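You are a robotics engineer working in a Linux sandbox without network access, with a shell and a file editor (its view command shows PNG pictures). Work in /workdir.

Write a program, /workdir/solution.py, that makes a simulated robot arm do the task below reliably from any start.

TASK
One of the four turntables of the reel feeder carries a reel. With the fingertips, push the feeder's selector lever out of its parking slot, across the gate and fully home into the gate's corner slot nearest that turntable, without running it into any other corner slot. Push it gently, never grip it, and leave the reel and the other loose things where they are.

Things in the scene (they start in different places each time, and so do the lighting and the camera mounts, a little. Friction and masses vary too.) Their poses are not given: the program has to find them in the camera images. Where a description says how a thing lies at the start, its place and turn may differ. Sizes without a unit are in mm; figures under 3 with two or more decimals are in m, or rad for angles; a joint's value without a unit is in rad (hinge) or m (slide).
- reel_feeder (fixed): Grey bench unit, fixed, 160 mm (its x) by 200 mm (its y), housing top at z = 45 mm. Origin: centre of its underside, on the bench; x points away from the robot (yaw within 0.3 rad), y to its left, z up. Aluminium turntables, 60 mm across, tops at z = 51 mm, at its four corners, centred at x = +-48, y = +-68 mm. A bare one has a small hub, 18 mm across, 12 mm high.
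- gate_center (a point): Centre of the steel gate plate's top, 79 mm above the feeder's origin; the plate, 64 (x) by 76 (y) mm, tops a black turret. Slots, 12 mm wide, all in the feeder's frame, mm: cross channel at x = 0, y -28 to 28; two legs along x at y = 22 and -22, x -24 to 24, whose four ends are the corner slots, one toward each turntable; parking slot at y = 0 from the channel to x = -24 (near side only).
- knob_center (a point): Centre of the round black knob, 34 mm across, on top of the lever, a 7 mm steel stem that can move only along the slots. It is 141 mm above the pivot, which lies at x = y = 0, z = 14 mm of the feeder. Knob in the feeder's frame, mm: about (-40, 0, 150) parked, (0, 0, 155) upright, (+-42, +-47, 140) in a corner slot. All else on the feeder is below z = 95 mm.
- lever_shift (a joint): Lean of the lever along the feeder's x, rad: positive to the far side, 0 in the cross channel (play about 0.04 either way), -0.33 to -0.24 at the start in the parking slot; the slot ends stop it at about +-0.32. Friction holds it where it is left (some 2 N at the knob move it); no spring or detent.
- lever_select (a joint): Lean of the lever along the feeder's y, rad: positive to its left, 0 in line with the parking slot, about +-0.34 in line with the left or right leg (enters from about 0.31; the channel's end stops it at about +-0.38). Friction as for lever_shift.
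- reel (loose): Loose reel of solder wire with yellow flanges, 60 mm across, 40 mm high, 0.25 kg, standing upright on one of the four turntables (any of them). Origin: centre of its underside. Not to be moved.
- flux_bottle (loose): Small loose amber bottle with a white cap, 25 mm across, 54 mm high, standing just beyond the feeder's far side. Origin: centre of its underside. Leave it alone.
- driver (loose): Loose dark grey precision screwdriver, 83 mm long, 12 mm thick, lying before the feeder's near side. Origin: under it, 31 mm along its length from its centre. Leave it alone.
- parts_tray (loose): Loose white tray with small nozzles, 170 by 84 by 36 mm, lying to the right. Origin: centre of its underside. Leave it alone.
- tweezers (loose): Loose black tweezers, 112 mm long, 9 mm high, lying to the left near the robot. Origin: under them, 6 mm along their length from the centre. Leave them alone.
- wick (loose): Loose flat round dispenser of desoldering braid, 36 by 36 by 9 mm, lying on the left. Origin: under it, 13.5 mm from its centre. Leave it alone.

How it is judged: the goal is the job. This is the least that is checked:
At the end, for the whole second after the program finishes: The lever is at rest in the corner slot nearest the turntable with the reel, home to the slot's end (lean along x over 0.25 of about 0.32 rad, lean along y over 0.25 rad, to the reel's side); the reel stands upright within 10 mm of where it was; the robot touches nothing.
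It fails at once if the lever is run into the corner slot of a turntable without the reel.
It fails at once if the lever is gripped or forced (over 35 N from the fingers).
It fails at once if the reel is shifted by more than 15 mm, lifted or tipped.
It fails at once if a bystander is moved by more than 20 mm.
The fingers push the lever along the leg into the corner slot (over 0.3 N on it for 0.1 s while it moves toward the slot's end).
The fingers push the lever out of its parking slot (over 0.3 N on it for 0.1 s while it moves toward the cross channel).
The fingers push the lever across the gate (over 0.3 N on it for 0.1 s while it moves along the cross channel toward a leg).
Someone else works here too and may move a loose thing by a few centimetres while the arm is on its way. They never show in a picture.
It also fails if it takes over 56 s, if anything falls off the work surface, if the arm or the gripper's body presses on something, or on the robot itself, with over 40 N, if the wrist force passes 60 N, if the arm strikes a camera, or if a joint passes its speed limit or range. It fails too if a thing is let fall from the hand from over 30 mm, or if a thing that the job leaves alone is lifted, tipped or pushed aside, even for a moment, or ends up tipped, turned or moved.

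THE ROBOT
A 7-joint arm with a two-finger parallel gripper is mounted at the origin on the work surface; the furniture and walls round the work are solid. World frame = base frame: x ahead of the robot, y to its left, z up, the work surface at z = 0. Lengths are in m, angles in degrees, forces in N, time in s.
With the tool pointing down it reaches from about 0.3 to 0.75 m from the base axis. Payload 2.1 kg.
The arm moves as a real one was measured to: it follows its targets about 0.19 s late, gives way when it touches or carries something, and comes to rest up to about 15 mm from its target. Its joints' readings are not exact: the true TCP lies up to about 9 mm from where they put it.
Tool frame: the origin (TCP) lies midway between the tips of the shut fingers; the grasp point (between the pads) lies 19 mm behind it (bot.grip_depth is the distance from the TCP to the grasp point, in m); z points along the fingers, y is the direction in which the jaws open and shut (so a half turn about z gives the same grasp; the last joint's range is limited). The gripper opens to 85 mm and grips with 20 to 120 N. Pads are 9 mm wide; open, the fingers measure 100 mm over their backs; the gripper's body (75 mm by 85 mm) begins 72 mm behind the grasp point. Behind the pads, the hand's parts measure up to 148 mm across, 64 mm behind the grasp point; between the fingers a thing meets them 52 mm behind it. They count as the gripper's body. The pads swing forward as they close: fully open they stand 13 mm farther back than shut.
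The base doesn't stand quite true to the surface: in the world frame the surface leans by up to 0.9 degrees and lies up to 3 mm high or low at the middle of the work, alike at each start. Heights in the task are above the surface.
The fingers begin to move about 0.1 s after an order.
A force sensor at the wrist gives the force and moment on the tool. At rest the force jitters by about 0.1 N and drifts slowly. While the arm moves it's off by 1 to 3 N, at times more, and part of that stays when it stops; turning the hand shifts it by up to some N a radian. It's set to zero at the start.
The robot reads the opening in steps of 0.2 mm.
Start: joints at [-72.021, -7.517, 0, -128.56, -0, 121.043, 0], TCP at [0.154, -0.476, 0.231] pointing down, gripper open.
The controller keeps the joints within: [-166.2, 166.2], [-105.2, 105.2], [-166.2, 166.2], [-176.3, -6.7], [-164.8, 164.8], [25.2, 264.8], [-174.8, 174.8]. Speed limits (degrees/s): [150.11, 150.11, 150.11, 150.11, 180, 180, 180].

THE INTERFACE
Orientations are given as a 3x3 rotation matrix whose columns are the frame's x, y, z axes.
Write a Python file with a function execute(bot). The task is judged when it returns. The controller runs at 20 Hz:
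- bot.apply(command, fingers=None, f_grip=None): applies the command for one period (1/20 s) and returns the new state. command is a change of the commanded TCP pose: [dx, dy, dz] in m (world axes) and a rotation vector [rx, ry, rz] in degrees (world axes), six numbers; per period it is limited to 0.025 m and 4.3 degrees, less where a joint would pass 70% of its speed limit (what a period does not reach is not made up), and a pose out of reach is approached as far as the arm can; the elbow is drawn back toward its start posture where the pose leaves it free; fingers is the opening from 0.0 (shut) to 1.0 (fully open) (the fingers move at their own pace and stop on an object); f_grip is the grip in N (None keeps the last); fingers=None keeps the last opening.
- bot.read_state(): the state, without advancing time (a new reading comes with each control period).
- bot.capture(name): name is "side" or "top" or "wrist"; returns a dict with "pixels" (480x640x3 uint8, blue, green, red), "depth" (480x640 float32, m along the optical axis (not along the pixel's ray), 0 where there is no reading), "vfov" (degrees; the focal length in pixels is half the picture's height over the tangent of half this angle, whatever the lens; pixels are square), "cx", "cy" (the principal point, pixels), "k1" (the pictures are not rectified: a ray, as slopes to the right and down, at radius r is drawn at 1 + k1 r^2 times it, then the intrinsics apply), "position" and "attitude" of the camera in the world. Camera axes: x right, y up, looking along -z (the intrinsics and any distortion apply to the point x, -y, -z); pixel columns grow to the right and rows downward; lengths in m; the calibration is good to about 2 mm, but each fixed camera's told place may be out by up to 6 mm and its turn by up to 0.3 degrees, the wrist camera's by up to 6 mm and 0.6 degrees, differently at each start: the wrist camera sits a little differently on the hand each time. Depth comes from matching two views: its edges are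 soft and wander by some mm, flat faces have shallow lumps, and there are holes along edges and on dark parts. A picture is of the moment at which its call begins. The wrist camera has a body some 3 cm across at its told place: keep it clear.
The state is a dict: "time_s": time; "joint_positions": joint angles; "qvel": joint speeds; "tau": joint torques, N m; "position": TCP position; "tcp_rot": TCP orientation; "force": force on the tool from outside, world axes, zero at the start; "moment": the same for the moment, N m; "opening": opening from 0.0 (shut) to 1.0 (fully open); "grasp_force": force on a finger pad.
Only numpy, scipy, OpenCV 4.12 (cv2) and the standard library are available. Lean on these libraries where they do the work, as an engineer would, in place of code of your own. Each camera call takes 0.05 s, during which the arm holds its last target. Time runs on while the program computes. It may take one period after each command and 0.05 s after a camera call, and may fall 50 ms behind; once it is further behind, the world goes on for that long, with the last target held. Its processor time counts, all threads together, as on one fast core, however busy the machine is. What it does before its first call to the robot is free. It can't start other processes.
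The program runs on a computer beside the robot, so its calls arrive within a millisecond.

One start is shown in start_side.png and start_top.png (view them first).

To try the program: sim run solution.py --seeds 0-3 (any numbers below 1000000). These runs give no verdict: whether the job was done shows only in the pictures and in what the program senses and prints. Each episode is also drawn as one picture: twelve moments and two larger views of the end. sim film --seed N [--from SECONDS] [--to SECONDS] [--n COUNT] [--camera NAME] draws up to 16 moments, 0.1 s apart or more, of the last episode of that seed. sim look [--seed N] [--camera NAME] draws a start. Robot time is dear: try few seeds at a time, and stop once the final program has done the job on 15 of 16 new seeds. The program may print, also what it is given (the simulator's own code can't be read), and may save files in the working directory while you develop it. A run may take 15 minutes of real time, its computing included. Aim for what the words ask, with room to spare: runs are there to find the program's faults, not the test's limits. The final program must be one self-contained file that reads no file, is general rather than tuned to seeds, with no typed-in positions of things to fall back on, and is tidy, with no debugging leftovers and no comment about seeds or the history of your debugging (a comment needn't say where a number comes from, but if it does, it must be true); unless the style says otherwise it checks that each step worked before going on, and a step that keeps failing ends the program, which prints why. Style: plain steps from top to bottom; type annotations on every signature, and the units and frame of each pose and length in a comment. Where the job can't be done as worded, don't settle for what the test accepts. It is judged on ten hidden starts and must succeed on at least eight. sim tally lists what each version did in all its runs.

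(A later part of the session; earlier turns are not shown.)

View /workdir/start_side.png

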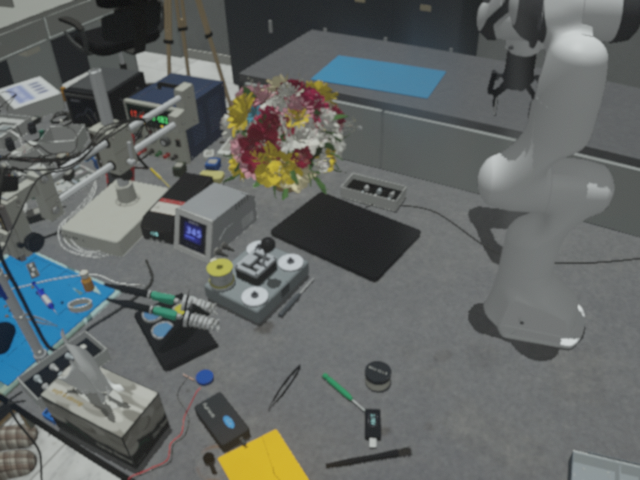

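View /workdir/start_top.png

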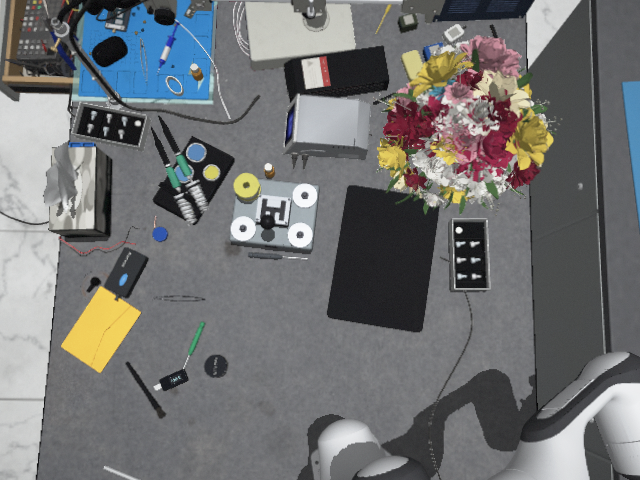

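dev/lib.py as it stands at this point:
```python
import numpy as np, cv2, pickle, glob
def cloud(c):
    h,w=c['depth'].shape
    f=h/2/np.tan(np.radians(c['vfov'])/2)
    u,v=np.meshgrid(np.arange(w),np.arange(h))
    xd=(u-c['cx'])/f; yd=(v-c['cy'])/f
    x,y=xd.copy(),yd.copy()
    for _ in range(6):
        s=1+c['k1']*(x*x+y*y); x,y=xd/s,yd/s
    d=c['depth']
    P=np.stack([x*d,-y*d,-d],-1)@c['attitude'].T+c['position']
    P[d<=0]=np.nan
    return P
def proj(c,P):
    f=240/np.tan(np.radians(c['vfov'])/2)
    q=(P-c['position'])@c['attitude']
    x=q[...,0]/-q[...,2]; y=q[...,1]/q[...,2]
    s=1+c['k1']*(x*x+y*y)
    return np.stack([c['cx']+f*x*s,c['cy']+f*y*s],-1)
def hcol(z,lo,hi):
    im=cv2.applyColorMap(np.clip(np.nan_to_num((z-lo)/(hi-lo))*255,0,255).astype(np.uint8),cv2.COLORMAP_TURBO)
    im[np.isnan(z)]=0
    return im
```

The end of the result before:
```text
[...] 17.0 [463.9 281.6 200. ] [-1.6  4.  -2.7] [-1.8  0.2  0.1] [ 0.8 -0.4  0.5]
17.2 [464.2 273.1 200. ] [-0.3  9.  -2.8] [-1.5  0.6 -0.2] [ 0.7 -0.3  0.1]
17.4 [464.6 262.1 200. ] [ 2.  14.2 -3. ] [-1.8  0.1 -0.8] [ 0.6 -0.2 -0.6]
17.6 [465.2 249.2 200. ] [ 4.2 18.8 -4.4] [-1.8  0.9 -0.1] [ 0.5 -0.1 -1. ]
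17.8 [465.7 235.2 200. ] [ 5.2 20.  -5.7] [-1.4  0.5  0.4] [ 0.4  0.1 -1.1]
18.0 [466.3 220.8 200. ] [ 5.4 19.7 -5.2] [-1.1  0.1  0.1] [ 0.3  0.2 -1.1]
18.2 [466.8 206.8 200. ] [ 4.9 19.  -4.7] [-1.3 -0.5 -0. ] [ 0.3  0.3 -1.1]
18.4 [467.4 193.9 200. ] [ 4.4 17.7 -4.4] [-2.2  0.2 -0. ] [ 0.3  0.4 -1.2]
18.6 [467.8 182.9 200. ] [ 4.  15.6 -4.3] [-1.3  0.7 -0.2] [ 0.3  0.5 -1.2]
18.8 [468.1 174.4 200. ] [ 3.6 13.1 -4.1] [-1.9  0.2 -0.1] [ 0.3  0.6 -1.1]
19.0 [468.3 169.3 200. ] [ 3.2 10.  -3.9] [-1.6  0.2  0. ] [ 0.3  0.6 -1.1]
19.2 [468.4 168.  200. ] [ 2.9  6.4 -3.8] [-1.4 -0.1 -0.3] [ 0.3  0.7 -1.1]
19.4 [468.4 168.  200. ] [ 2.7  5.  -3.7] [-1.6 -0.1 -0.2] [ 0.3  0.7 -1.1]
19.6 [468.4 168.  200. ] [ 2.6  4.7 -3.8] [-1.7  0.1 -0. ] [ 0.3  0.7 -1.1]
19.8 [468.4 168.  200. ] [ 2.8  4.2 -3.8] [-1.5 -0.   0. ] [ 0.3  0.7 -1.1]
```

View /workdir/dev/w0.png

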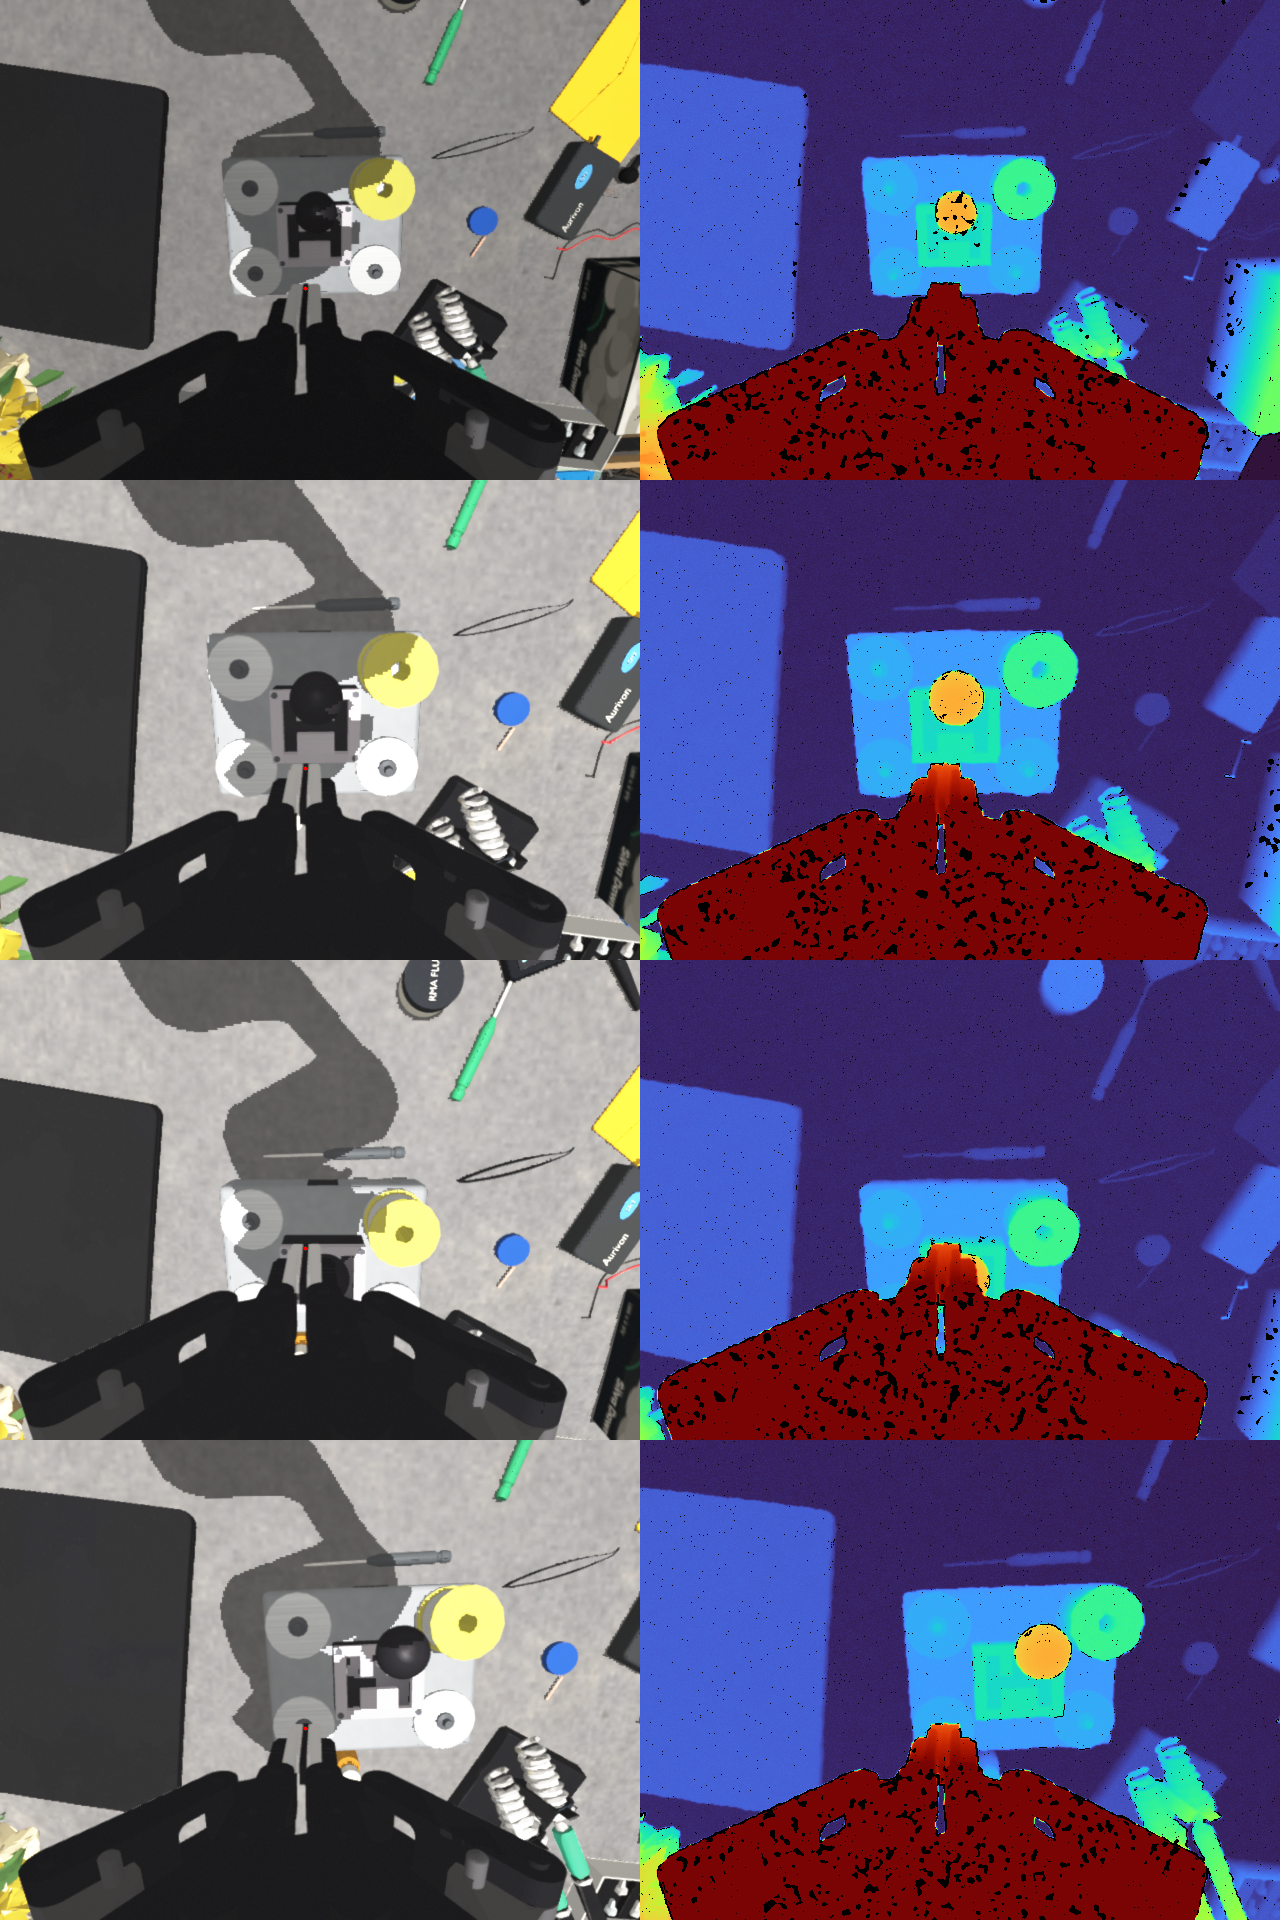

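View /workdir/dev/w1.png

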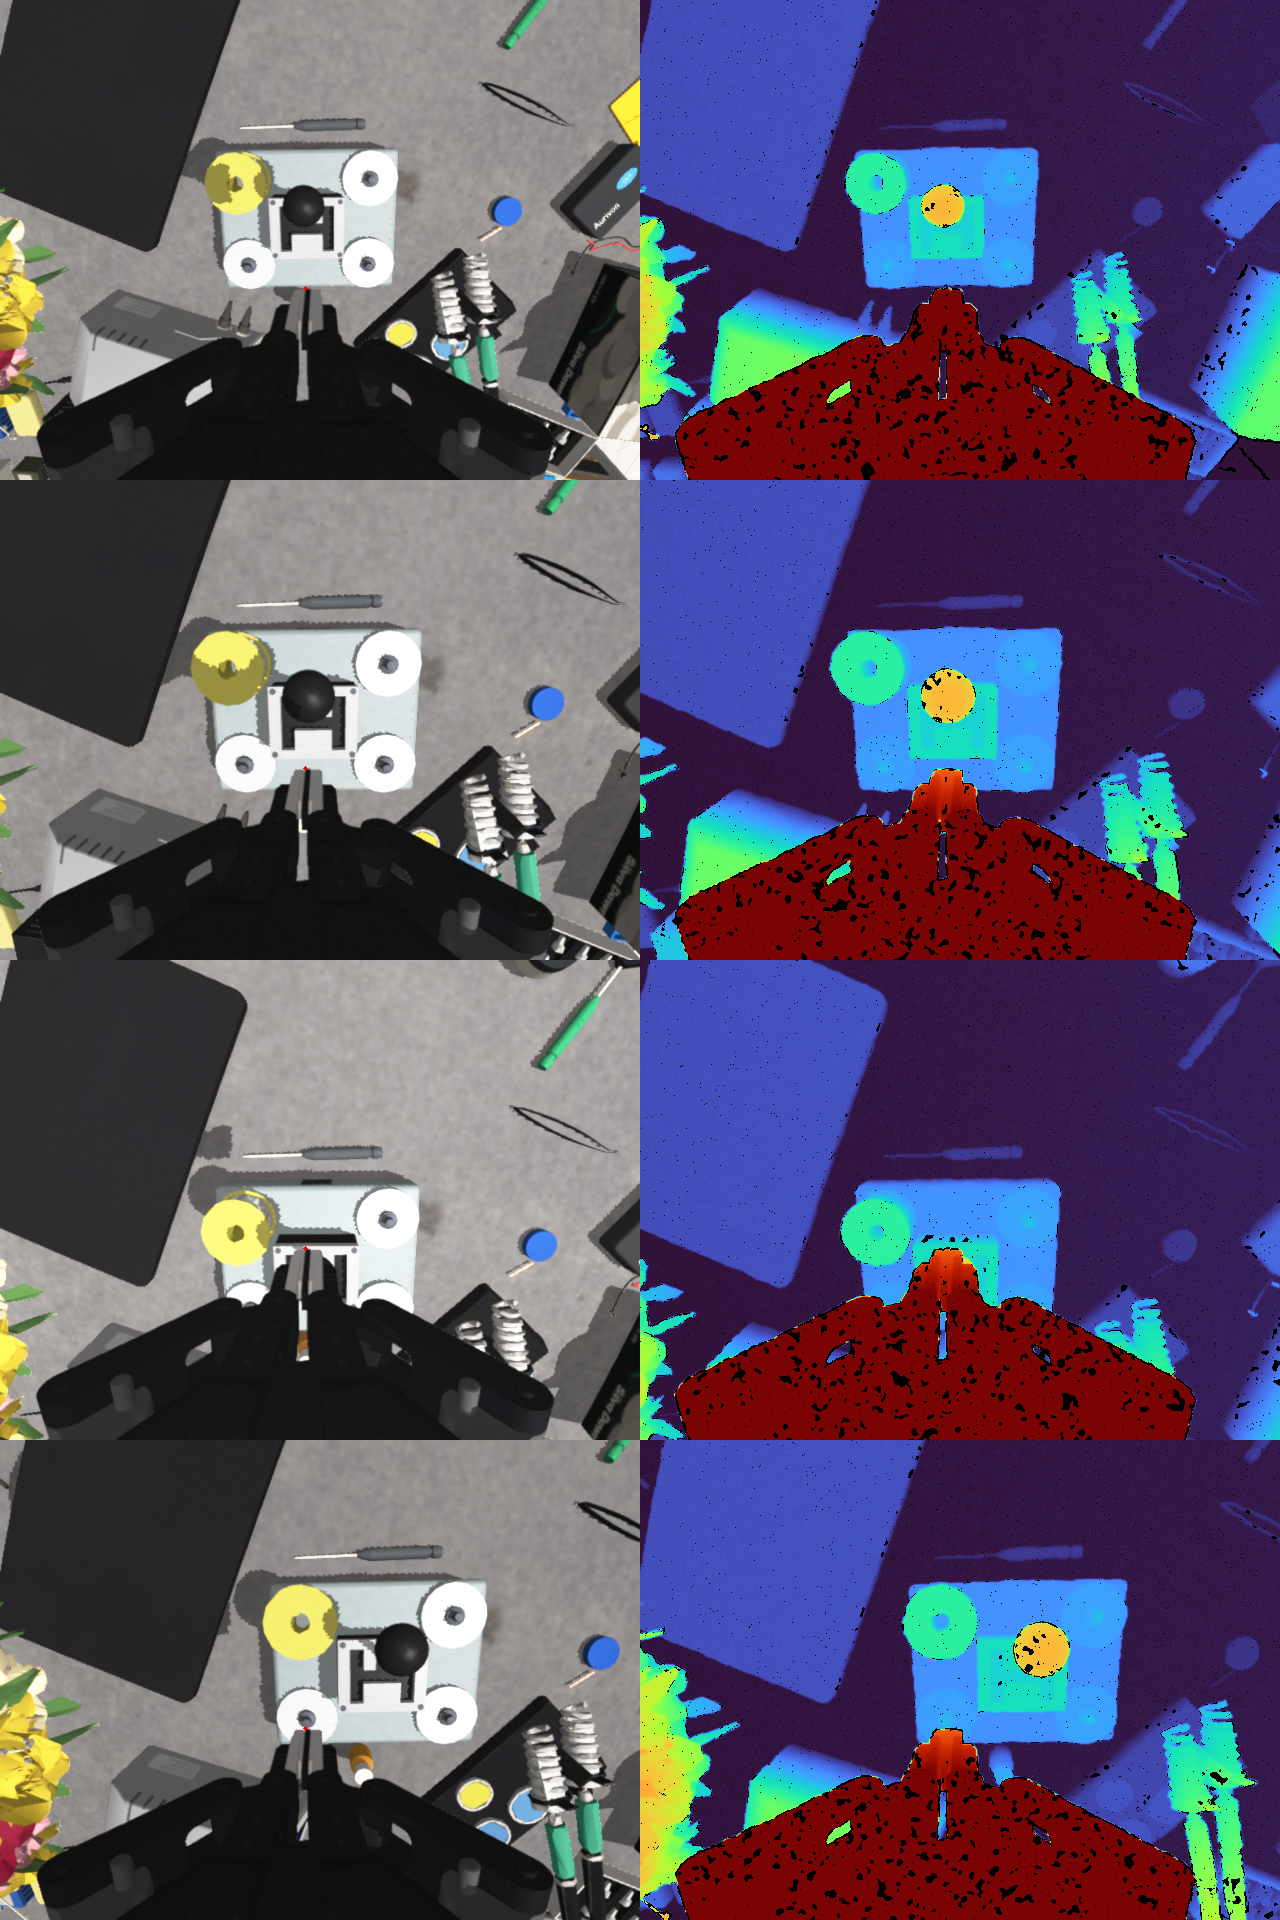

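```bash
cd /workdir/dev; cat > v3.py <<'E'
from lib import *
from scipy.optimize import least_squares
np.set_printoptions(suppress=True,linewidth=200,precision=1)
ims=[]
for k,f in enumerate(sorted(glob.glob('h_*.pkl'))):
    d=pickle.load(open(f,'rb'))
    c,s=np.cos(d['yaw']),np.sin(d['yaw']);F=np.array([[c,-s,0],[s,c,0],[0,0,1.]]); O=np.array([*d['xy'],0])
    for i,(c,st) in enumerate(d['caps']):
        P=cloud(c); T=(P-st['position'])@st['tcp_rot']*1e3
        if i in(0,1):
            m=(abs(T[...,1])<40)&(T[...,2]<15)&(T[...,2]>-70)&(abs(T[...,0])<40)
            im=np.zeros((480,1280,3),np.uint8); q=T[m]
            col=cv2.applyColorMap(np.clip((q[:,0]+20)*255/30,0,255).astype(np.uint8)[:,None],cv2.COLORMAP_TURBO)[:,0]
            for a,x0 in((1,200),(0,600)):
                for g in range(-40,41,10): cv2.line(im,(x0+g*5,0),(x0+g*5,480),(60,60,60) if g else (150,150,150))
                for g in range(-70,20,10): cv2.line(im,(0,380+g*5),(800,380+g*5),(60,60,60) if g else (150,150,150))
                im[(380+q[:,2]*5).astype(int),(x0+q[:,a]*5).astype(int)]=col
            im[:,800:]=cv2.resize(c['pixels'][260:380,245:365],None,fx=4,fy=4)
            ims.append(im)
        Q=(P-O)@F*1e3
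        m=(abs(Q[...,0])<70)&(abs(Q[...,1])<70)&(Q[...,2]>120)&(Q[...,2]<185)
        q=Q[m]
        r=least_squares(lambda p:np.linalg.norm(q-p,axis=1)-17,np.median(q,0)-[0,0,12],loss='soft_l1',f_scale=.5)
        r2=least_squares(lambda p:np.linalg.norm(q-p[:3],axis=1)-p[3],np.r_[r.x,17],loss='soft_l1',f_scale=.5)
        cam=(c['position']-O)@F*1e3; u=(q-cam)/np.linalg.norm(q-cam,axis=1)[:,None]; um=u.mean(0); 
        hz=Q[(abs(Q[...,0])<75)&(abs(Q[...,1])<35)&(Q[...,2]>30)&(Q[...,2]<60)][:,2]
        print(k,i,len(q),r.x,r2.x,np.std(r.fun).round(2),cam+um/um[2]*(r.x[2]-cam[2]),np.median(hz).round(1))
cv2.imwrite('a.png',np.vstack(ims))
E
python3 v3.py
```

View /workdir/dev/a.png

```text
0 0 1185 [-28.3   4.2 156.1] [-28.3   4.2 156.   17. ] 3.68 [-28.    4.  156.1] 51.6
0 1 1828 [-28.8   3.2 155.1] [-28.8   3.2 154.1  17.8] 6.74 [-28.4   3.7 155.1] 50.8
0 2 2242 [-28.8   4.5 155.6] [-28.8   4.5 155.2  17.3] 6.68 [-27.9   4.5 155.6] 51.0
0 3 408 [-29.5   6.4 157.4] [-17.1 -16.4 154.2  41.8] 11.02 [-34.3  15.1 157.4] 52.0
0 4 1994 [-29.1   4.5 155.7] [-29.    4.5 155.2  17.4] 6.67 [-28.6   5.2 155.7] 51.2
0 5 2075 [-27.8   5.1 156. ] [-27.5   4.9 155.   17.8] 8.88 [-27.3   5.6 156. ] 51.5
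0 6 2364 [-30.3   3.9 155.3] [-30.2   4.1 154.5  17.6] 7.34 [-29.5   3.6 155.3] 50.8
1 0 1314 [-28.1  -4.2 151.5] [-27.9  -4.2 150.8  17.6] 7.39 [-27.2  -4.1 151.5] 46.8
1 1 1890 [-28.5  -5.  151.1] [-28.5  -5.  151.   17.1] 5.01 [-28.2  -4.9 151.1] 46.2
1 2 2093 [-28.4  -4.4 151.3] [-28.3  -4.5 150.8  17.5] 8.99 [-26.7  -4.  151.3] 46.4
1 3 94 [-28.3  -1.8 155.1] [ 29.4  -2.9 187.3  80. ] 17.79 [-30.8  -1.3 155.1] 47.1
1 4 2161 [-28.4  -4.4 151.7] [-28.2  -4.4 151.   17.5] 7.53 [-27.3  -4.3 151.7] 46.8
1 5 1965 [-27.3  -3.4 151.7] [-27.1  -3.6 150.8  17.7] 8.37 [-26.6  -3.  151.7] 46.7
1 6 2131 [-29.8  -5.  151.5] [-29.8  -4.9 151.2  17.2] 6.41 [-29.6  -4.4 151.5] 46.7
```

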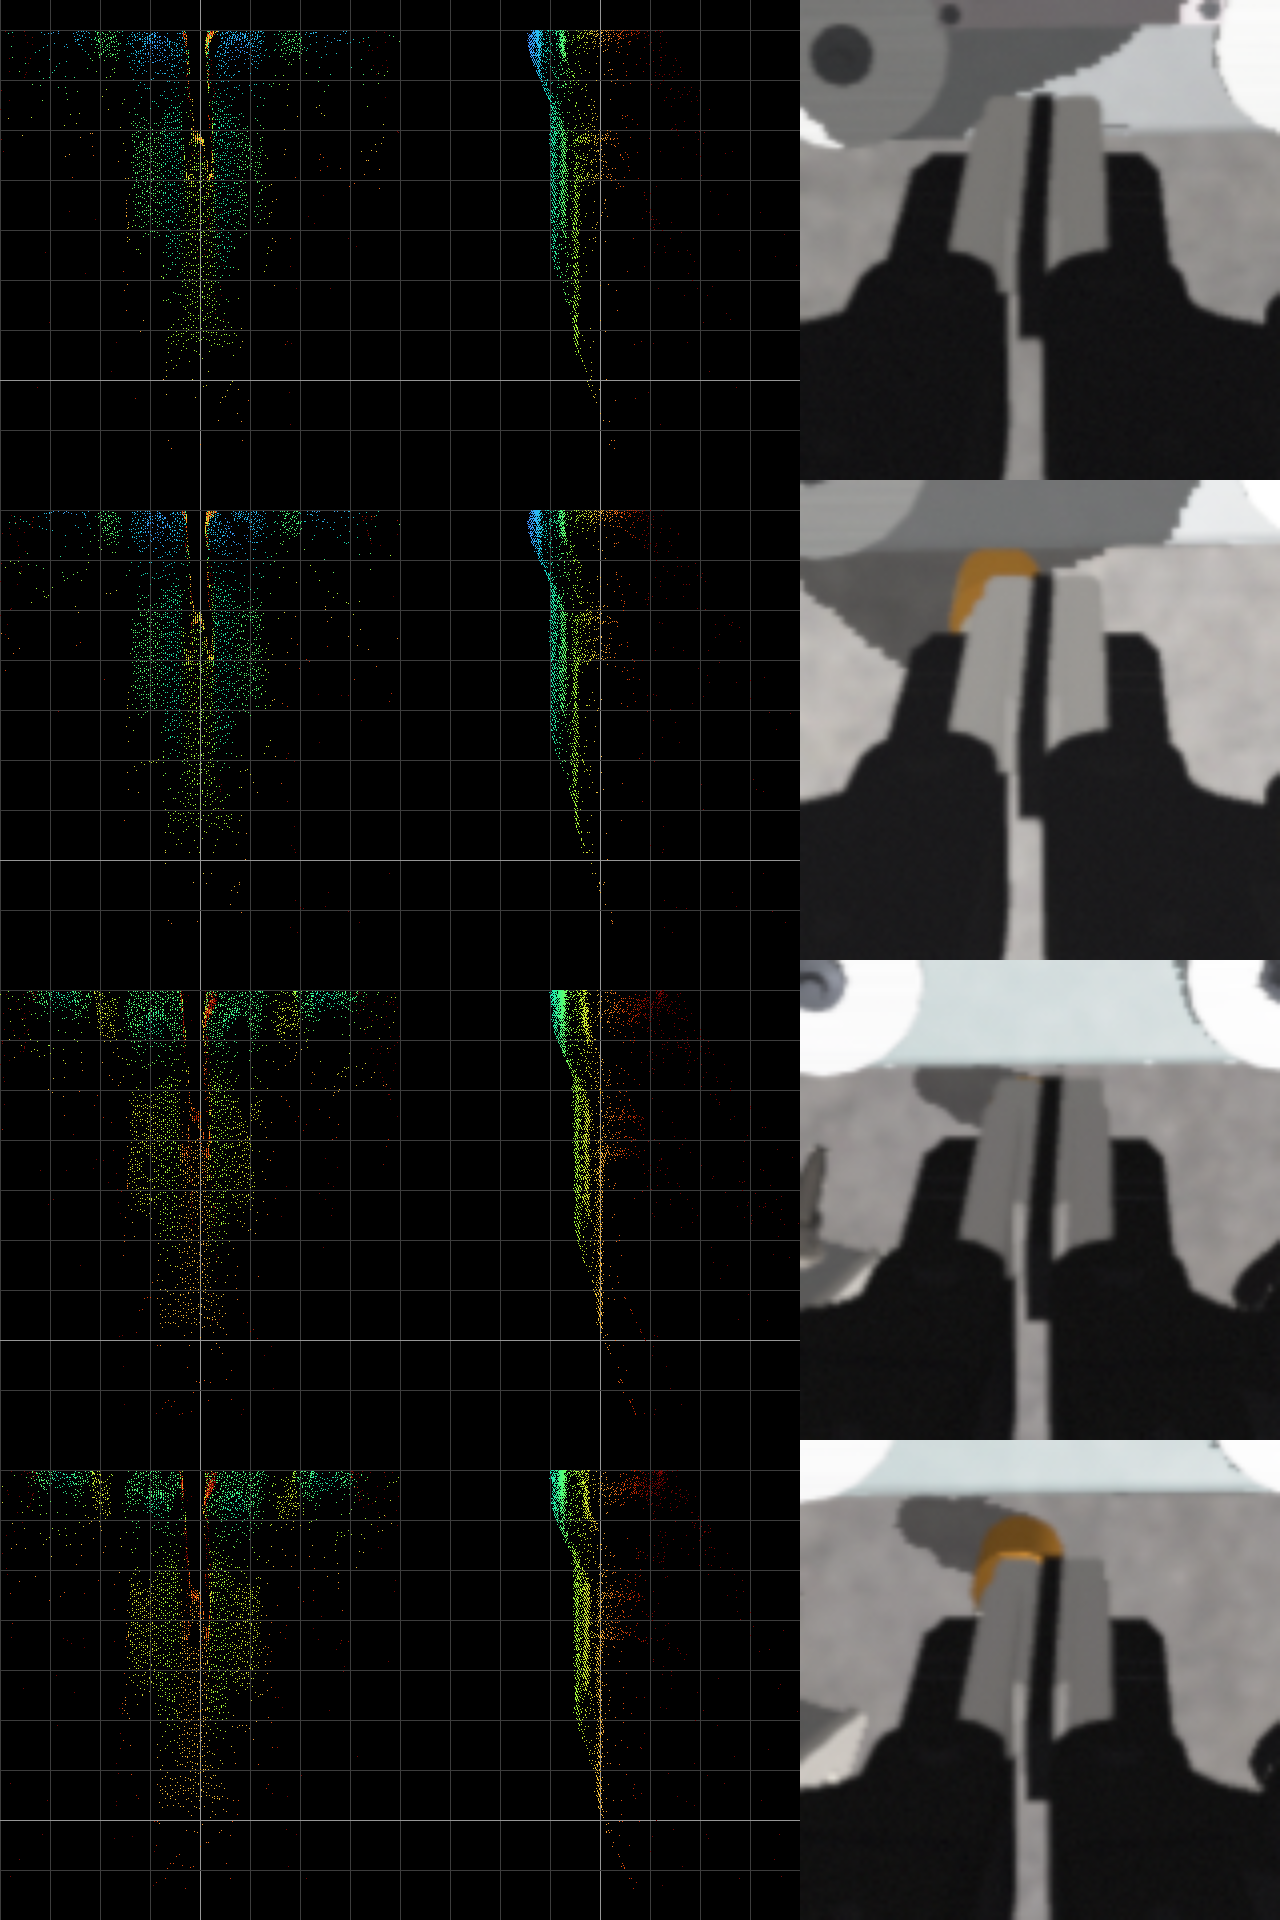

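```bash
cd /workdir; cat > solution.py <<'E'
"""Push the reel feeder's selector lever into the corner slot nearest the reel.

The top camera finds the feeder roughly; the wrist camera then measures the
feeder, the reel, the knob and the robot's own fingertips. The shut fingertips
make three pushes (out of the parking slot, across the gate, along the leg),
each until the slot's end is felt, and the knob is measured again after each.

Lengths are in m, angles in rad and forces in N unless said otherwise.
Frames: "world" is the robot's base, "feeder" has its origin under the feeder's
centre (x to the far side, y to the left, z up), "tool" has its origin at the TCP.
"""
from collections import deque
from dataclasses import dataclass
from typing import Any

import cv2
import numpy as np
from scipy.optimize import least_squares
from scipy.spatial.transform import Rotation

# The feeder (m, feeder frame).
HOUSING_HALF = np.array([0.080, 0.100])  # half sizes along x and y
HOUSING_TOP = 0.045
PLATE_HALF = np.array([0.032, 0.038])  # half sizes along x and y
PLATE_TOP = 0.079
TURNTABLE = np.array([0.048, 0.068])  # centre of the far left one; the others mirror it
REEL_TOP = 0.091
PIVOT = np.array([0.0, 0.0, 0.014])
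LEVER_LENGTH = 0.141  # pivot to knob centre
KNOB_RADIUS = 0.017

# The lever's leans (rad): shift is along the feeder's x, select along its y.
SHIFT, SELECT = 0, 1
CHANNEL_WALL = 0.04  # shift at the cross channel's far wall
CHANNEL_END = 0.38  # select at either end of the cross channel
LEG_END = 0.32  # shift at the end of a corner slot
LEAN_TOLERANCE = 0.045  # a push has worked if the lever is this near its stop

# The shut fingertips (m, tool frame).
TIP_HALF = np.array([0.0045, 0.0075])  # half sizes along x and y
HAND_DOWN = np.diag([1.0, -1.0, -1.0])  # tool axes in the feeder frame

# Motion (m, feeder frame).
SURVEY_POINT = np.array([0.025, 0.0, 0.240])  # TCP with the whole feeder in view
CLEAR_HEIGHT = 0.200  # TCP height that clears the knob
LOOK_AHEAD = 0.045  # TCP this far beyond the knob along x leaves it in view
TIP_BELOW_CENTRE = 0.006  # fingertips reach this far below the knob's centre
STANDOFF = 0.014  # gap to the knob before and after a push
OVERTRAVEL = 0.012  # farthest a push goes past the expected stop
SLOW_ZONE = 0.008  # a push slows this far before the expected stop
PUSH_SPEED, CREEP_SPEED = 0.025, 0.010  # m/s
MOVE_SPEED, TRANSIT_SPEED = 0.090, 0.220  # m/s, mean
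STOP_FORCE = 6.0  # N, felt at a slot's end
BUMP_FORCE = 12.0  # N, too much for a move through free air

PERIOD = 0.05  # s
LAG_PERIODS = 4  # the arm follows its targets this late
TRIM_GAIN = 0.15  # share of the position error taken out per period
TRIM_LIMIT = 0.020  # m, per world axis
TRIES = 3
LAST_PUSH_TIME = 43.0  # s, a push begun later might not end in time


class StepFailed(Exception):
    """A step did not work; the message says why."""


@dataclass
class Frame:
    """Pose of the feeder."""

    origin: np.ndarray  # m, world frame
    axes: np.ndarray  # columns: the feeder's x, y, z in the world frame

    def to_world(self, points: np.ndarray) -> np.ndarray:
        """Points (m) from the feeder frame to the world frame."""
        return points @ self.axes.T + self.origin

    def from_world(self, points: np.ndarray) -> np.ndarray:
        """Points (m) from the world frame to the feeder frame."""
        return (points - self.origin) @ self.axes


@dataclass
class View:
    """One picture with a 3D point for each pixel."""

    pixels: np.ndarray  # blue, green, red
    points: np.ndarray  # m, world frame; NaN where there is no depth
    eye: np.ndarray  # m, world frame: the camera's place


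# ---------------------------------------------------------------- seeing


def take_view(bot: Any, camera: str, mount_error: np.ndarray) -> View:
    """Take a picture; mount_error (m, world frame) is the told place less the true one."""
    shot = bot.capture(camera)
    depth = np.where(shot["depth"] > 0, shot["depth"], np.nan)
    rows, cols = depth.shape
    focal = rows / 2 / np.tan(np.radians(shot["vfov"]) / 2)  # pixels
    right, down = np.meshgrid((np.arange(cols) - shot["cx"]) / focal, (np.arange(rows) - shot["cy"]) / focal)
    drawn_r2 = right**2 + down**2
    stretch = np.ones_like(drawn_r2)
    for _ in range(4):  # invert the radial distortion
        stretch = 1 + shot["k1"] * drawn_r2 / stretch**2
    in_camera = np.dstack([right / stretch * depth, -down / stretch * depth, -depth])
    eye = shot["position"] - mount_error
    return View(shot["pixels"], in_camera @ shot["attitude"].T + eye, eye)


def turn_about_z(yaw: float) -> np.ndarray:
    """Rotation matrix for a turn (rad) about z."""
    return Rotation.from_euler("z", yaw).as_matrix()


def outside_rectangle(points: np.ndarray, half: np.ndarray) -> np.ndarray:
    """How far (m) points lie outside a centred rectangle in x, y; negative inside."""
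    return np.max(np.abs(points[..., :2]) - half, axis=-1)


def find_feeder(view: View) -> Frame:
    """Find the feeder to about a centimetre by matching its shape in a height map."""
    cell, cells = 0.004, 225  # m, and their number each way
    corner = np.array([0.0, -0.45])  # m, world frame: the map covers the reach ahead of the robot
    points = view.points[np.isfinite(view.points[..., 2])]
    index = np.floor((points[:, :2] - corner) / cell).astype(int)
    inside = np.all((index >= 0) & (index < cells), axis=1)
    heights = np.zeros((cells, cells), np.float32)
    np.maximum.at(heights, tuple(index[inside].T), np.minimum(points[inside, 2], 0.1).astype(np.float32))
    heights = cv2.medianBlur(heights, 3)

    reach = 34  # cells from the template's centre to its edge
    ticks = np.arange(-reach, reach + 1) * cell
    grid = np.dstack(np.meshgrid(ticks, ticks, indexing="ij"))
    matches = []
    for yaw in np.linspace(-0.36, 0.36, 19):
        local = grid @ turn_about_z(yaw)[:2, :2]
        template = np.where(outside_rectangle(local, HOUSING_HALF) < 0, HOUSING_TOP, 0.0)
        template[outside_rectangle(local, PLATE_HALF) < 0] = PLATE_TOP
        scores = cv2.matchTemplate(heights, template.astype(np.float32), cv2.TM_CCOEFF_NORMED)
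        _, score, _, (col, row) = cv2.minMaxLoc(scores)
        matches.append((score, yaw, row, col))
    score, yaw, row, col = max(matches)
    if score < 0.75:
        raise StepFailed(f"no feeder in the top picture (best match {score:.2f})")
    centre = corner + (np.array([row, col]) + reach + 0.5) * cell
    return Frame(np.append(centre, 0.0), turn_about_z(yaw))


def find_fingertips(view: View, state: dict) -> np.ndarray:
    """Where the wrist camera sees the tips of the shut fingers (m, tool frame)."""
    points = (view.points - state["position"]) @ state["tcp_rot"]
    eye = (view.eye - state["position"]) @ state["tcp_rot"]
    near = (outside_rectangle(points, np.array([0.02, 0.025])) < 0) & (np.abs(points[..., 2] + 0.01) < 0.03)
    near = cv2.morphologyEx(near.astype(np.uint8), cv2.MORPH_OPEN, np.ones((3, 3), np.uint8)) > 0
    fingers = points[near]
    if len(fingers) < 300:
        raise StepFailed("the fingertips are not in the wrist picture")
    # The pads' flat edge faces the camera. Depth smears at the tip, so the
    # tip's outline is taken from where the pixels' rays meet that face.
    tip = np.percentile(fingers, [50, 50, 95], axis=0).diagonal().copy()
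    for _ in range(2):
        on_face = (np.abs(fingers[:, 1] - tip[1]) < 0.003) & (np.abs(fingers[:, 2] - tip[2] + 0.008) < 0.006)
        if on_face.sum() < 15:
            raise StepFailed("too little depth on the fingertips")
        face_x = np.median(fingers[on_face, 0])
        rays = fingers - eye
        outline = eye + rays * ((face_x - eye[0]) / rays[:, :1])
        end_z = np.percentile(outline[np.abs(outline[:, 1] - tip[1]) < 0.005, 2], 98)
        across = outline[outline[:, 2] > end_z - 0.012, 1]
        tip = np.array([face_x + TIP_HALF[0], np.percentile(across, [5, 95]).mean(), end_z])
    if np.linalg.norm(tip) > 0.016:
        raise StepFailed("the fingertips are seen too far from where the joints put them")
    return tip


def top_outline(view: View, feeder: Frame, half: np.ndarray, top: float) -> np.ndarray:
    """Points (m, feeder frame) along the edge of the rectangular face at height top."""
    points, eye = feeder.from_world(view.points), feeder.from_world(view.eye)
    raised = (points[..., 2] > top - 0.008) & (outside_rectangle(points, half) < 0.025)
    contours, _ = cv2.findContours(raised.astype(np.uint8), cv2.RETR_EXTERNAL, cv2.CHAIN_APPROX_NONE)
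    if not contours:
        raise StepFailed("the feeder is not in the wrist picture")
    cols, rows = max(contours, key=cv2.contourArea)[:, 0].T
    edge = points[rows, cols]
    rays = edge[edge[:, 2] < top + 0.004] - eye
    return eye + rays * ((top - eye[2]) / rays[:, 2:])


def measure_feeder(view: View, rough: Frame) -> Frame:
    """Refine the feeder's pose from the housing's top and the edges of housing and gate plate."""
    points = rough.from_world(view.points[::2, ::2]).reshape(-1, 3)
    off_turntables = np.linalg.norm(np.abs(points[:, :2]) - TURNTABLE, axis=1) > 0.036
    deck = points[
        (outside_rectangle(points, HOUSING_HALF) < -0.006)
        & off_turntables
        & (np.abs(points[:, 2] - HOUSING_TOP) < 0.018)
    ]
    if len(deck) < 300:
        raise StepFailed("too little of the feeder's housing in the wrist picture")
    design = np.column_stack([deck[:, :2], np.ones(len(deck))])
    slope_x, slope_y, height = least_squares(
        lambda plane: design @ plane - deck[:, 2], [0.0, 0.0, np.median(deck[:, 2])], loss="cauchy", f_scale=0.001
    ).x
    axes = rough.axes @ Rotation.from_rotvec([slope_y, -slope_x, 0.0]).as_matrix()
    level = Frame(rough.to_world(np.array([0.0, 0.0, height])) - HOUSING_TOP * axes[:, 2], axes)

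    housing = top_outline(view, level, HOUSING_HALF, HOUSING_TOP)
    plate = top_outline(view, level, PLATE_HALF, PLATE_TOP)

    def misfit(guess: np.ndarray) -> np.ndarray:
        """Edge errors (m) for x, y (m), yaw (rad) and the blur's widening of each face (m)."""
        pose = Frame(np.array([guess[0], guess[1], 0.0]), turn_about_z(guess[2]))
        return np.concatenate([
            outside_rectangle(pose.from_world(housing), HOUSING_HALF + guess[3]),
            outside_rectangle(pose.from_world(plate), PLATE_HALF + guess[4]),
        ])

    fit = least_squares(misfit, np.zeros(5), loss="soft_l1", f_scale=0.001)
    if len(fit.fun) < 300 or np.median(np.abs(fit.fun)) > 0.003:
        raise StepFailed("the outline in the wrist picture does not fit the feeder")
    return Frame(level.to_world(np.array([fit.x[0], fit.x[1], 0.0])), axes @ turn_about_z(fit.x[2]))


def find_reel_corner(view: View, feeder: Frame) -> np.ndarray:
    """Signs of x and y (feeder frame) of the turntable that carries the reel."""
    points = feeder.from_world(view.points)
    yellow = cv2.inRange(cv2.cvtColor(view.pixels, cv2.COLOR_BGR2HSV), (18, 50, 40), (42, 255, 255)) > 0
    flange = points[
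        yellow & (np.abs(points[..., 2] - REEL_TOP) < 0.012) & (outside_rectangle(points, HOUSING_HALF) < 0.03)
    ]
    if len(flange) < 300:
        raise StepFailed("no reel seen on the feeder")
    centre = np.median(flange[:, :2], axis=0)
    if np.linalg.norm(np.abs(centre) - TURNTABLE) > 0.04:
        raise StepFailed("the reel is not on a turntable")
    return np.sign(centre)


def find_knob(view: View, feeder: Frame) -> np.ndarray:
    """Centre of the knob (m, feeder frame), from a sphere fitted to its top."""
    points = feeder.from_world(view.points)
    ball = points[
        (np.abs(np.linalg.norm(points - PIVOT, axis=-1) - LEVER_LENGTH - 0.008) < 0.018)
        & (outside_rectangle(points, np.array([0.07, 0.08])) < 0)
        & (points[..., 2] > 0.125)
    ]
    if len(ball) < 200:
        raise StepFailed("the knob is not in the wrist picture")
    fit = least_squares(
        lambda centre: np.linalg.norm(ball - centre, axis=1) - KNOB_RADIUS,
        np.median(ball, axis=0) - [0.0, 0.0, 0.8 * KNOB_RADIUS],
        loss="cauchy",
        f_scale=0.001,
    )
    if np.median(np.abs(fit.fun)) > 0.002 or abs(np.linalg.norm(fit.x - PIVOT) - LEVER_LENGTH) > 0.008:
        raise StepFailed("what is seen above the gate does not fit the knob")
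    return fit.x


def lever_leans(knob: np.ndarray) -> np.ndarray:
    """Shift and select (rad) for a knob centre (m, feeder frame)."""
    x, y, z = knob - PIVOT
    return np.array([np.arctan2(x, z), np.arctan2(y, np.hypot(x, z))])


# ---------------------------------------------------------------- moving


class Arm:
    """Leads the TCP along a path, trimming out the arm's standing error. Fingers stay shut."""

    def __init__(self, bot: Any) -> None:
        self.bot = bot
        self.state = bot.read_state()
        self.commanded = self.state["position"].copy()  # m, world frame
        self.path = deque([self.commanded] * (LAG_PERIODS + 1), LAG_PERIODS + 1)  # m, world frame
        self.trim = np.zeros(3)  # m, world frame

    def step(self, point: np.ndarray, gain: float = TRIM_GAIN, turn: tuple = (0.0, 0.0, 0.0)) -> None:
        """Head for point (m, world frame) for one period, turning by turn (degrees, world axes)."""
        self.path.append(point)
        self.trim = np.clip(self.trim + gain * (self.path[0] - self.state["position"]), -TRIM_LIMIT, TRIM_LIMIT)
        change = point + self.trim - self.commanded
        self.state = self.bot.apply([*change, *turn], fingers=0.0, f_grip=20.0)
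        self.commanded = self.commanded + change

    def eased_shares(self, point: np.ndarray, speed: float) -> np.ndarray:
        """Share of the way to point (m, world frame) done after each period, at a mean speed (m/s)."""
        periods = max(8, int(np.linalg.norm(point - self.path[-1]) / speed / PERIOD))
        return (1 - np.cos(np.linspace(0, np.pi, periods + 1))) / 2

    def transit(self, point: np.ndarray, attitude: np.ndarray) -> None:
        """Long move to point (m, world frame), turning the tool to attitude (world frame)."""
        start = self.path[-1]
        turn = Rotation.from_matrix(attitude @ self.state["tcp_rot"].T).as_rotvec(degrees=True)
        shares = self.eased_shares(point, TRANSIT_SPEED)
        for share, gained in zip(shares[1:], np.diff(shares)):
            self.step(start + share * (point - start), gain=0.0, turn=tuple(gained * turn))

    def move(self, point: np.ndarray, guarded: bool = True) -> None:
        """Short move to point (m, world frame); a guarded one gives up at a bump."""
        start, force_before = self.path[-1], self.state["force"]
        for share in self.eased_shares(point, MOVE_SPEED)[1:]:
            self.step(start + share * (point - start), gain=TRIM_GAIN / 3)
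            if guarded and np.linalg.norm(self.state["force"] - force_before) > BUMP_FORCE:
                raise StepFailed("the hand bumped into something")

    def settle(self, tolerance: float) -> None:
        """Wait, at most 1.2 s, until the TCP is within tolerance (m) of the path's end."""
        for period in range(24):
            self.step(self.path[-1])
            if period >= LAG_PERIODS and np.linalg.norm(self.state["position"] - self.path[-1]) < tolerance:
                return

    def hold(self, periods: int) -> None:
        """Keep the commanded pose for some periods."""
        for _ in range(periods):
            self.step(self.path[-1], gain=0.0)


def rise(arm: Arm, feeder: Frame) -> None:
    """Lift the fingertips straight up until they clear the knob."""
    tip = feeder.from_world(arm.path[-1])  # m, feeder frame
    arm.move(feeder.to_world(np.array([tip[0], tip[1], max(tip[2], CLEAR_HEIGHT)])), guarded=False)


def push_lever(arm: Arm, feeder: Frame, knob: np.ndarray, axis: int, stop_lean: float) -> np.ndarray:
    """Push the knob (m, feeder frame) along one axis to the stop at stop_lean (rad).

    Returns where the knob should then be (m, feeder frame), with the fingertips lifted clear.
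    """
    radius = np.hypot(knob[axis], knob[2] - PIVOT[2])  # m, of the arc that the knob follows
    stop = radius * np.sin(stop_lean)  # m, feeder frame, along the axis
    sense = np.sign(stop - knob[axis])
    direction = sense * np.eye(3)[axis]  # feeder frame
    knob_to_tip = -direction * (KNOB_RADIUS + TIP_HALF[axis]) - [0.0, 0.0, TIP_BELOW_CENTRE]  # m, feeder frame
    stroke = abs(stop - knob[axis])  # m

    def knob_after(travel: float) -> np.ndarray:
        """Knob centre (m, feeder frame) after travel (m); level before its start and past its stop."""
        along = knob[axis] + sense * np.clip(travel, 0.0, stroke)
        point = knob + direction * travel
        point[2] = PIVOT[2] + np.sqrt(radius**2 - along**2)
        return point

    # Come down behind the knob.
    travel = -STANDOFF
    behind = knob_after(travel) + knob_to_tip
    arm.move(feeder.to_world(np.array([behind[0], behind[1], CLEAR_HEIGHT])))
    arm.settle(0.004)
    arm.move(feeder.to_world(behind))
    arm.settle(0.0015)

    # Follow the knob's arc until the slot's end pushes back.
    force_before = arm.state["force"]
    while travel < stroke + OVERTRAVEL:
        travel += PERIOD * (PUSH_SPEED if travel < stroke - SLOW_ZONE else CREEP_SPEED)
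        arm.step(feeder.to_world(knob_after(travel) + knob_to_tip))
        force = (arm.state["force"] - force_before) @ feeder.axes  # feeder frame
        if -force @ direction > STOP_FORCE or np.linalg.norm(force) > BUMP_FORCE:
            break

    # Back off before rising, so that the fingers do not drag the lever.
    reached = (feeder.from_world(arm.state["position"]) - knob_to_tip - knob) @ direction  # m
    arm.move(feeder.to_world(knob_after(reached) + knob_to_tip - direction * STANDOFF), guarded=False)
    arm.hold(LAG_PERIODS)
    rise(arm, feeder)
    return knob_after(np.clip(reached, 0.0, stroke))


# ---------------------------------------------------------------- the job


def keep_trying(measure: Any) -> Any:
    """Repeat a measurement that fails, with a new picture each time."""
    for _ in range(TRIES - 1):
        try:
            return measure()
        except StepFailed as failure:
            print(f"Looking again: {failure}.")
    return measure()


def wrist_view(arm: Arm, mount_error: np.ndarray) -> View:
    """Wrist picture, corrected for the camera's mount_error (m, tool frame)."""
    arm.hold(1)
    return take_view(arm.bot, "wrist", arm.state["tcp_rot"] @ mount_error)


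def measure_mount_error(arm: Arm) -> np.ndarray:
    """Error (m, tool frame) of the wrist camera's told place: how far off it sees the fingertips."""
    sightings = [keep_trying(lambda: find_fingertips(wrist_view(arm, np.zeros(3)), arm.state)) for _ in range(3)]
    return np.median(sightings, axis=0)


def push_to_stop(
    arm: Arm, feeder: Frame, mount_error: np.ndarray, knob: np.ndarray, axis: int, stop_lean: float, name: str
) -> np.ndarray:
    """Push until the lever is seen at stop_lean (rad); knob and result are its centre (m, feeder frame)."""
    for _ in range(TRIES):
        if arm.state["time_s"] > LAST_PUSH_TIME:
            raise StepFailed(f"no time left to push the lever {name}")
        expected = push_lever(arm, feeder, knob, axis, stop_lean)
        arm.move(feeder.to_world(np.array([expected[0] + LOOK_AHEAD, expected[1], CLEAR_HEIGHT])))
        arm.hold(LAG_PERIODS + 2)
        knob = keep_trying(lambda: find_knob(wrist_view(arm, mount_error), feeder))
        leans = lever_leans(knob)
        print(f"Pushed {name}: shift {leans[SHIFT]:+.3f}, select {leans[SELECT]:+.3f} rad.")
        if np.sign(stop_lean) * (stop_lean - leans[axis]) < LEAN_TOLERANCE:
            return knob
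    raise StepFailed(f"the lever would not go {name}")


def execute(bot: Any) -> None:
    """Do the job, or stop clear of the lever and say why not."""
    arm = Arm(bot)
    feeder = None
    try:
        # 1. Find the feeder from above and bring the shut hand over it.
        feeder = keep_trying(lambda: find_feeder(take_view(bot, "top", np.zeros(3))))
        arm.transit(feeder.to_world(SURVEY_POINT), feeder.axes @ HAND_DOWN)
        arm.hold(2 * LAG_PERIODS)

        # 2. Measure the camera's mount, the feeder, the reel and the knob from close by.
        mount_error = measure_mount_error(arm)  # m, tool frame
        feeder = keep_trying(lambda: measure_feeder(wrist_view(arm, mount_error), feeder))
        end, side = keep_trying(lambda: find_reel_corner(wrist_view(arm, mount_error), feeder))
        knob = keep_trying(lambda: find_knob(wrist_view(arm, mount_error), feeder))  # m, feeder frame
        print(f"The reel is on the {'far' if end > 0 else 'near'} {'left' if side > 0 else 'right'} turntable.")

        # 3. Out of the parking slot, up to the cross channel's far wall.
        knob = push_to_stop(arm, feeder, mount_error, knob, SHIFT, CHANNEL_WALL, "out of the parking slot")

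        # 4. Along the cross channel to its end on the reel's side.
        knob = push_to_stop(arm, feeder, mount_error, knob, SELECT, side * CHANNEL_END, "across the gate")

        # 5. Along the leg, home into the reel's corner slot.
        push_to_stop(arm, feeder, mount_error, knob, SHIFT, end * LEG_END, "into the corner slot")
        print("Done: the lever is home and the hand is clear.")
    except StepFailed as failure:
        print(f"Stopped: {failure}.")
        if feeder is not None:
            rise(arm, feeder)
            arm.hold(2 * LAG_PERIODS)
E
cat > dev/t1.py <<'E'
import sys,time; sys.path.insert(0,'/workdir')
from lib import *
import solution as S
np.set_printoptions(suppress=True,linewidth=200,precision=1)
class B:
    def __init__(s,c): s.c=c
    def capture(s,n): return s.c
for k,f in enumerate(sorted(glob.glob('h_*.pkl'))):
    d=pickle.load(open(f,'rb'))
    r=S.find_feeder(S.take_view(B(d['top']),'top',np.zeros(3))); print(r.origin*1e3)
    for c,st in d['caps']:
      try:
        t=time.time()
        tip=S.find_fingertips(S.take_view(B(c),'',np.zeros(3)),st)
        v=S.take_view(B(c),'',st['tcp_rot']@tip); t1=time.time()
        F=S.measure_feeder(v,r); t2=time.time(); kn=S.find_knob(v,F)
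        print(tip*1e3,F.origin*1e3,S.Rotation.from_matrix(F.axes).as_euler('xyz',degrees=True),S.find_reel_corner(v,F),kn*1e3,S.lever_leans(kn)*1e3,round(np.linalg.norm(kn-S.PIVOT)*1e3,1),np.array([t1-t,t2-t1,time.time()-t2])*1e3)
      except S.StepFailed as e: print(tip*1e3,e)
E
cd dev; python3 t1.py
```

```text
[466. 228.   0.]
[-0.3  0.2 -7. ] [474.5 232.4  -0.2] [-0.1 -0.4  3.5] [-1.  1.] [-35.7   1.  149.5] [-257.8    6.9] 140.1 [ 93.2 101.5  77.1]
[-0.4  0.2 -7.2] the outline in the wrist picture does not fit the feeder
[-0.2 -0.  -6.7] [473.9 232.   -0.4] [-0.1 -0.4  3.8] [-1.  1.] [-35.9   1.6 149.5] [-258.8   11.4] 140.2 [72.7 91.5 82. ]
[-0.4  0.1 -5.9] [470.3 234.5   1.5] [-0.  -0.4  3.8] [-1.  1.] [-32.7   0.4 151. ] [-234.4    3.1] 140.8 [75.4 87.8 86.6]
[-0.3  0.2 -5.5] [473.7 232.2   1. ] [-0.1 -0.3  3.6] [-1.  1.] [-35.9   1.4 149.5] [-259.2    9.8] 140.2 [57.1 64.6 68.3]
[-0.3 -0.1 -7. ] [474.9 232.9  -0.3] [-0.  -0.4  3.7] [-1.  1.] [-35.7   1.3 149.6] [-257.2    9.2] 140.2 [48.6 87.1 80.7]
[-0.3  0.1 -6.8] [472.4 230.6  -0.9] [-0.2 -0.3  3.5] [-1.  1.] [-35.8   2.  149.6] [-258.2   14.3] 140.3 [67.3 92.  88.1]
[550. 196.   0.]
[ 4.5 -1.1 -1.9] the outline in the wrist picture does not fit the feeder
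[ 4.4 -1.1 -2.4] the outline in the wrist picture does not fit the feeder
[ 4.6 -1.1 -1.7] [553.4 192.8  -0.2] [ 0.2 -0.2 16.8] [-1. -1.] [-35.1  -0.5 149.9] [-252.9   -3.7] 140.4 [65.5 68.9 62.8]
[ 4.5 -1.2 -1.9] the knob is not in the wrist picture
[ 4.5 -1.1 -2.1] [553.1 192.8  -0.3] [ 0.2 -0.2 16.8] [-1. -1.] [-34.5  -0.5 149.9] [-248.8   -3.7] 140.2 [53.3 73.1 66.4]
[ 4.7 -0.9 -1.6] [553.5 194.1   0.1] [ 0.3 -0.2 17. ] [-1. -1.] [-34.5  -0.3 150. ] [-248.1   -1.8] 140.3 [57.1 67.2 71.7]
[ 4.5 -1.4 -2. ] [552.6 190.6  -0.4] [ 0.2 -0.1 16.9] [-1. -1.] [-35.    0.6 149.9] [-252.3    4.1] 140.4 [59.9 79.9 74.5]
```

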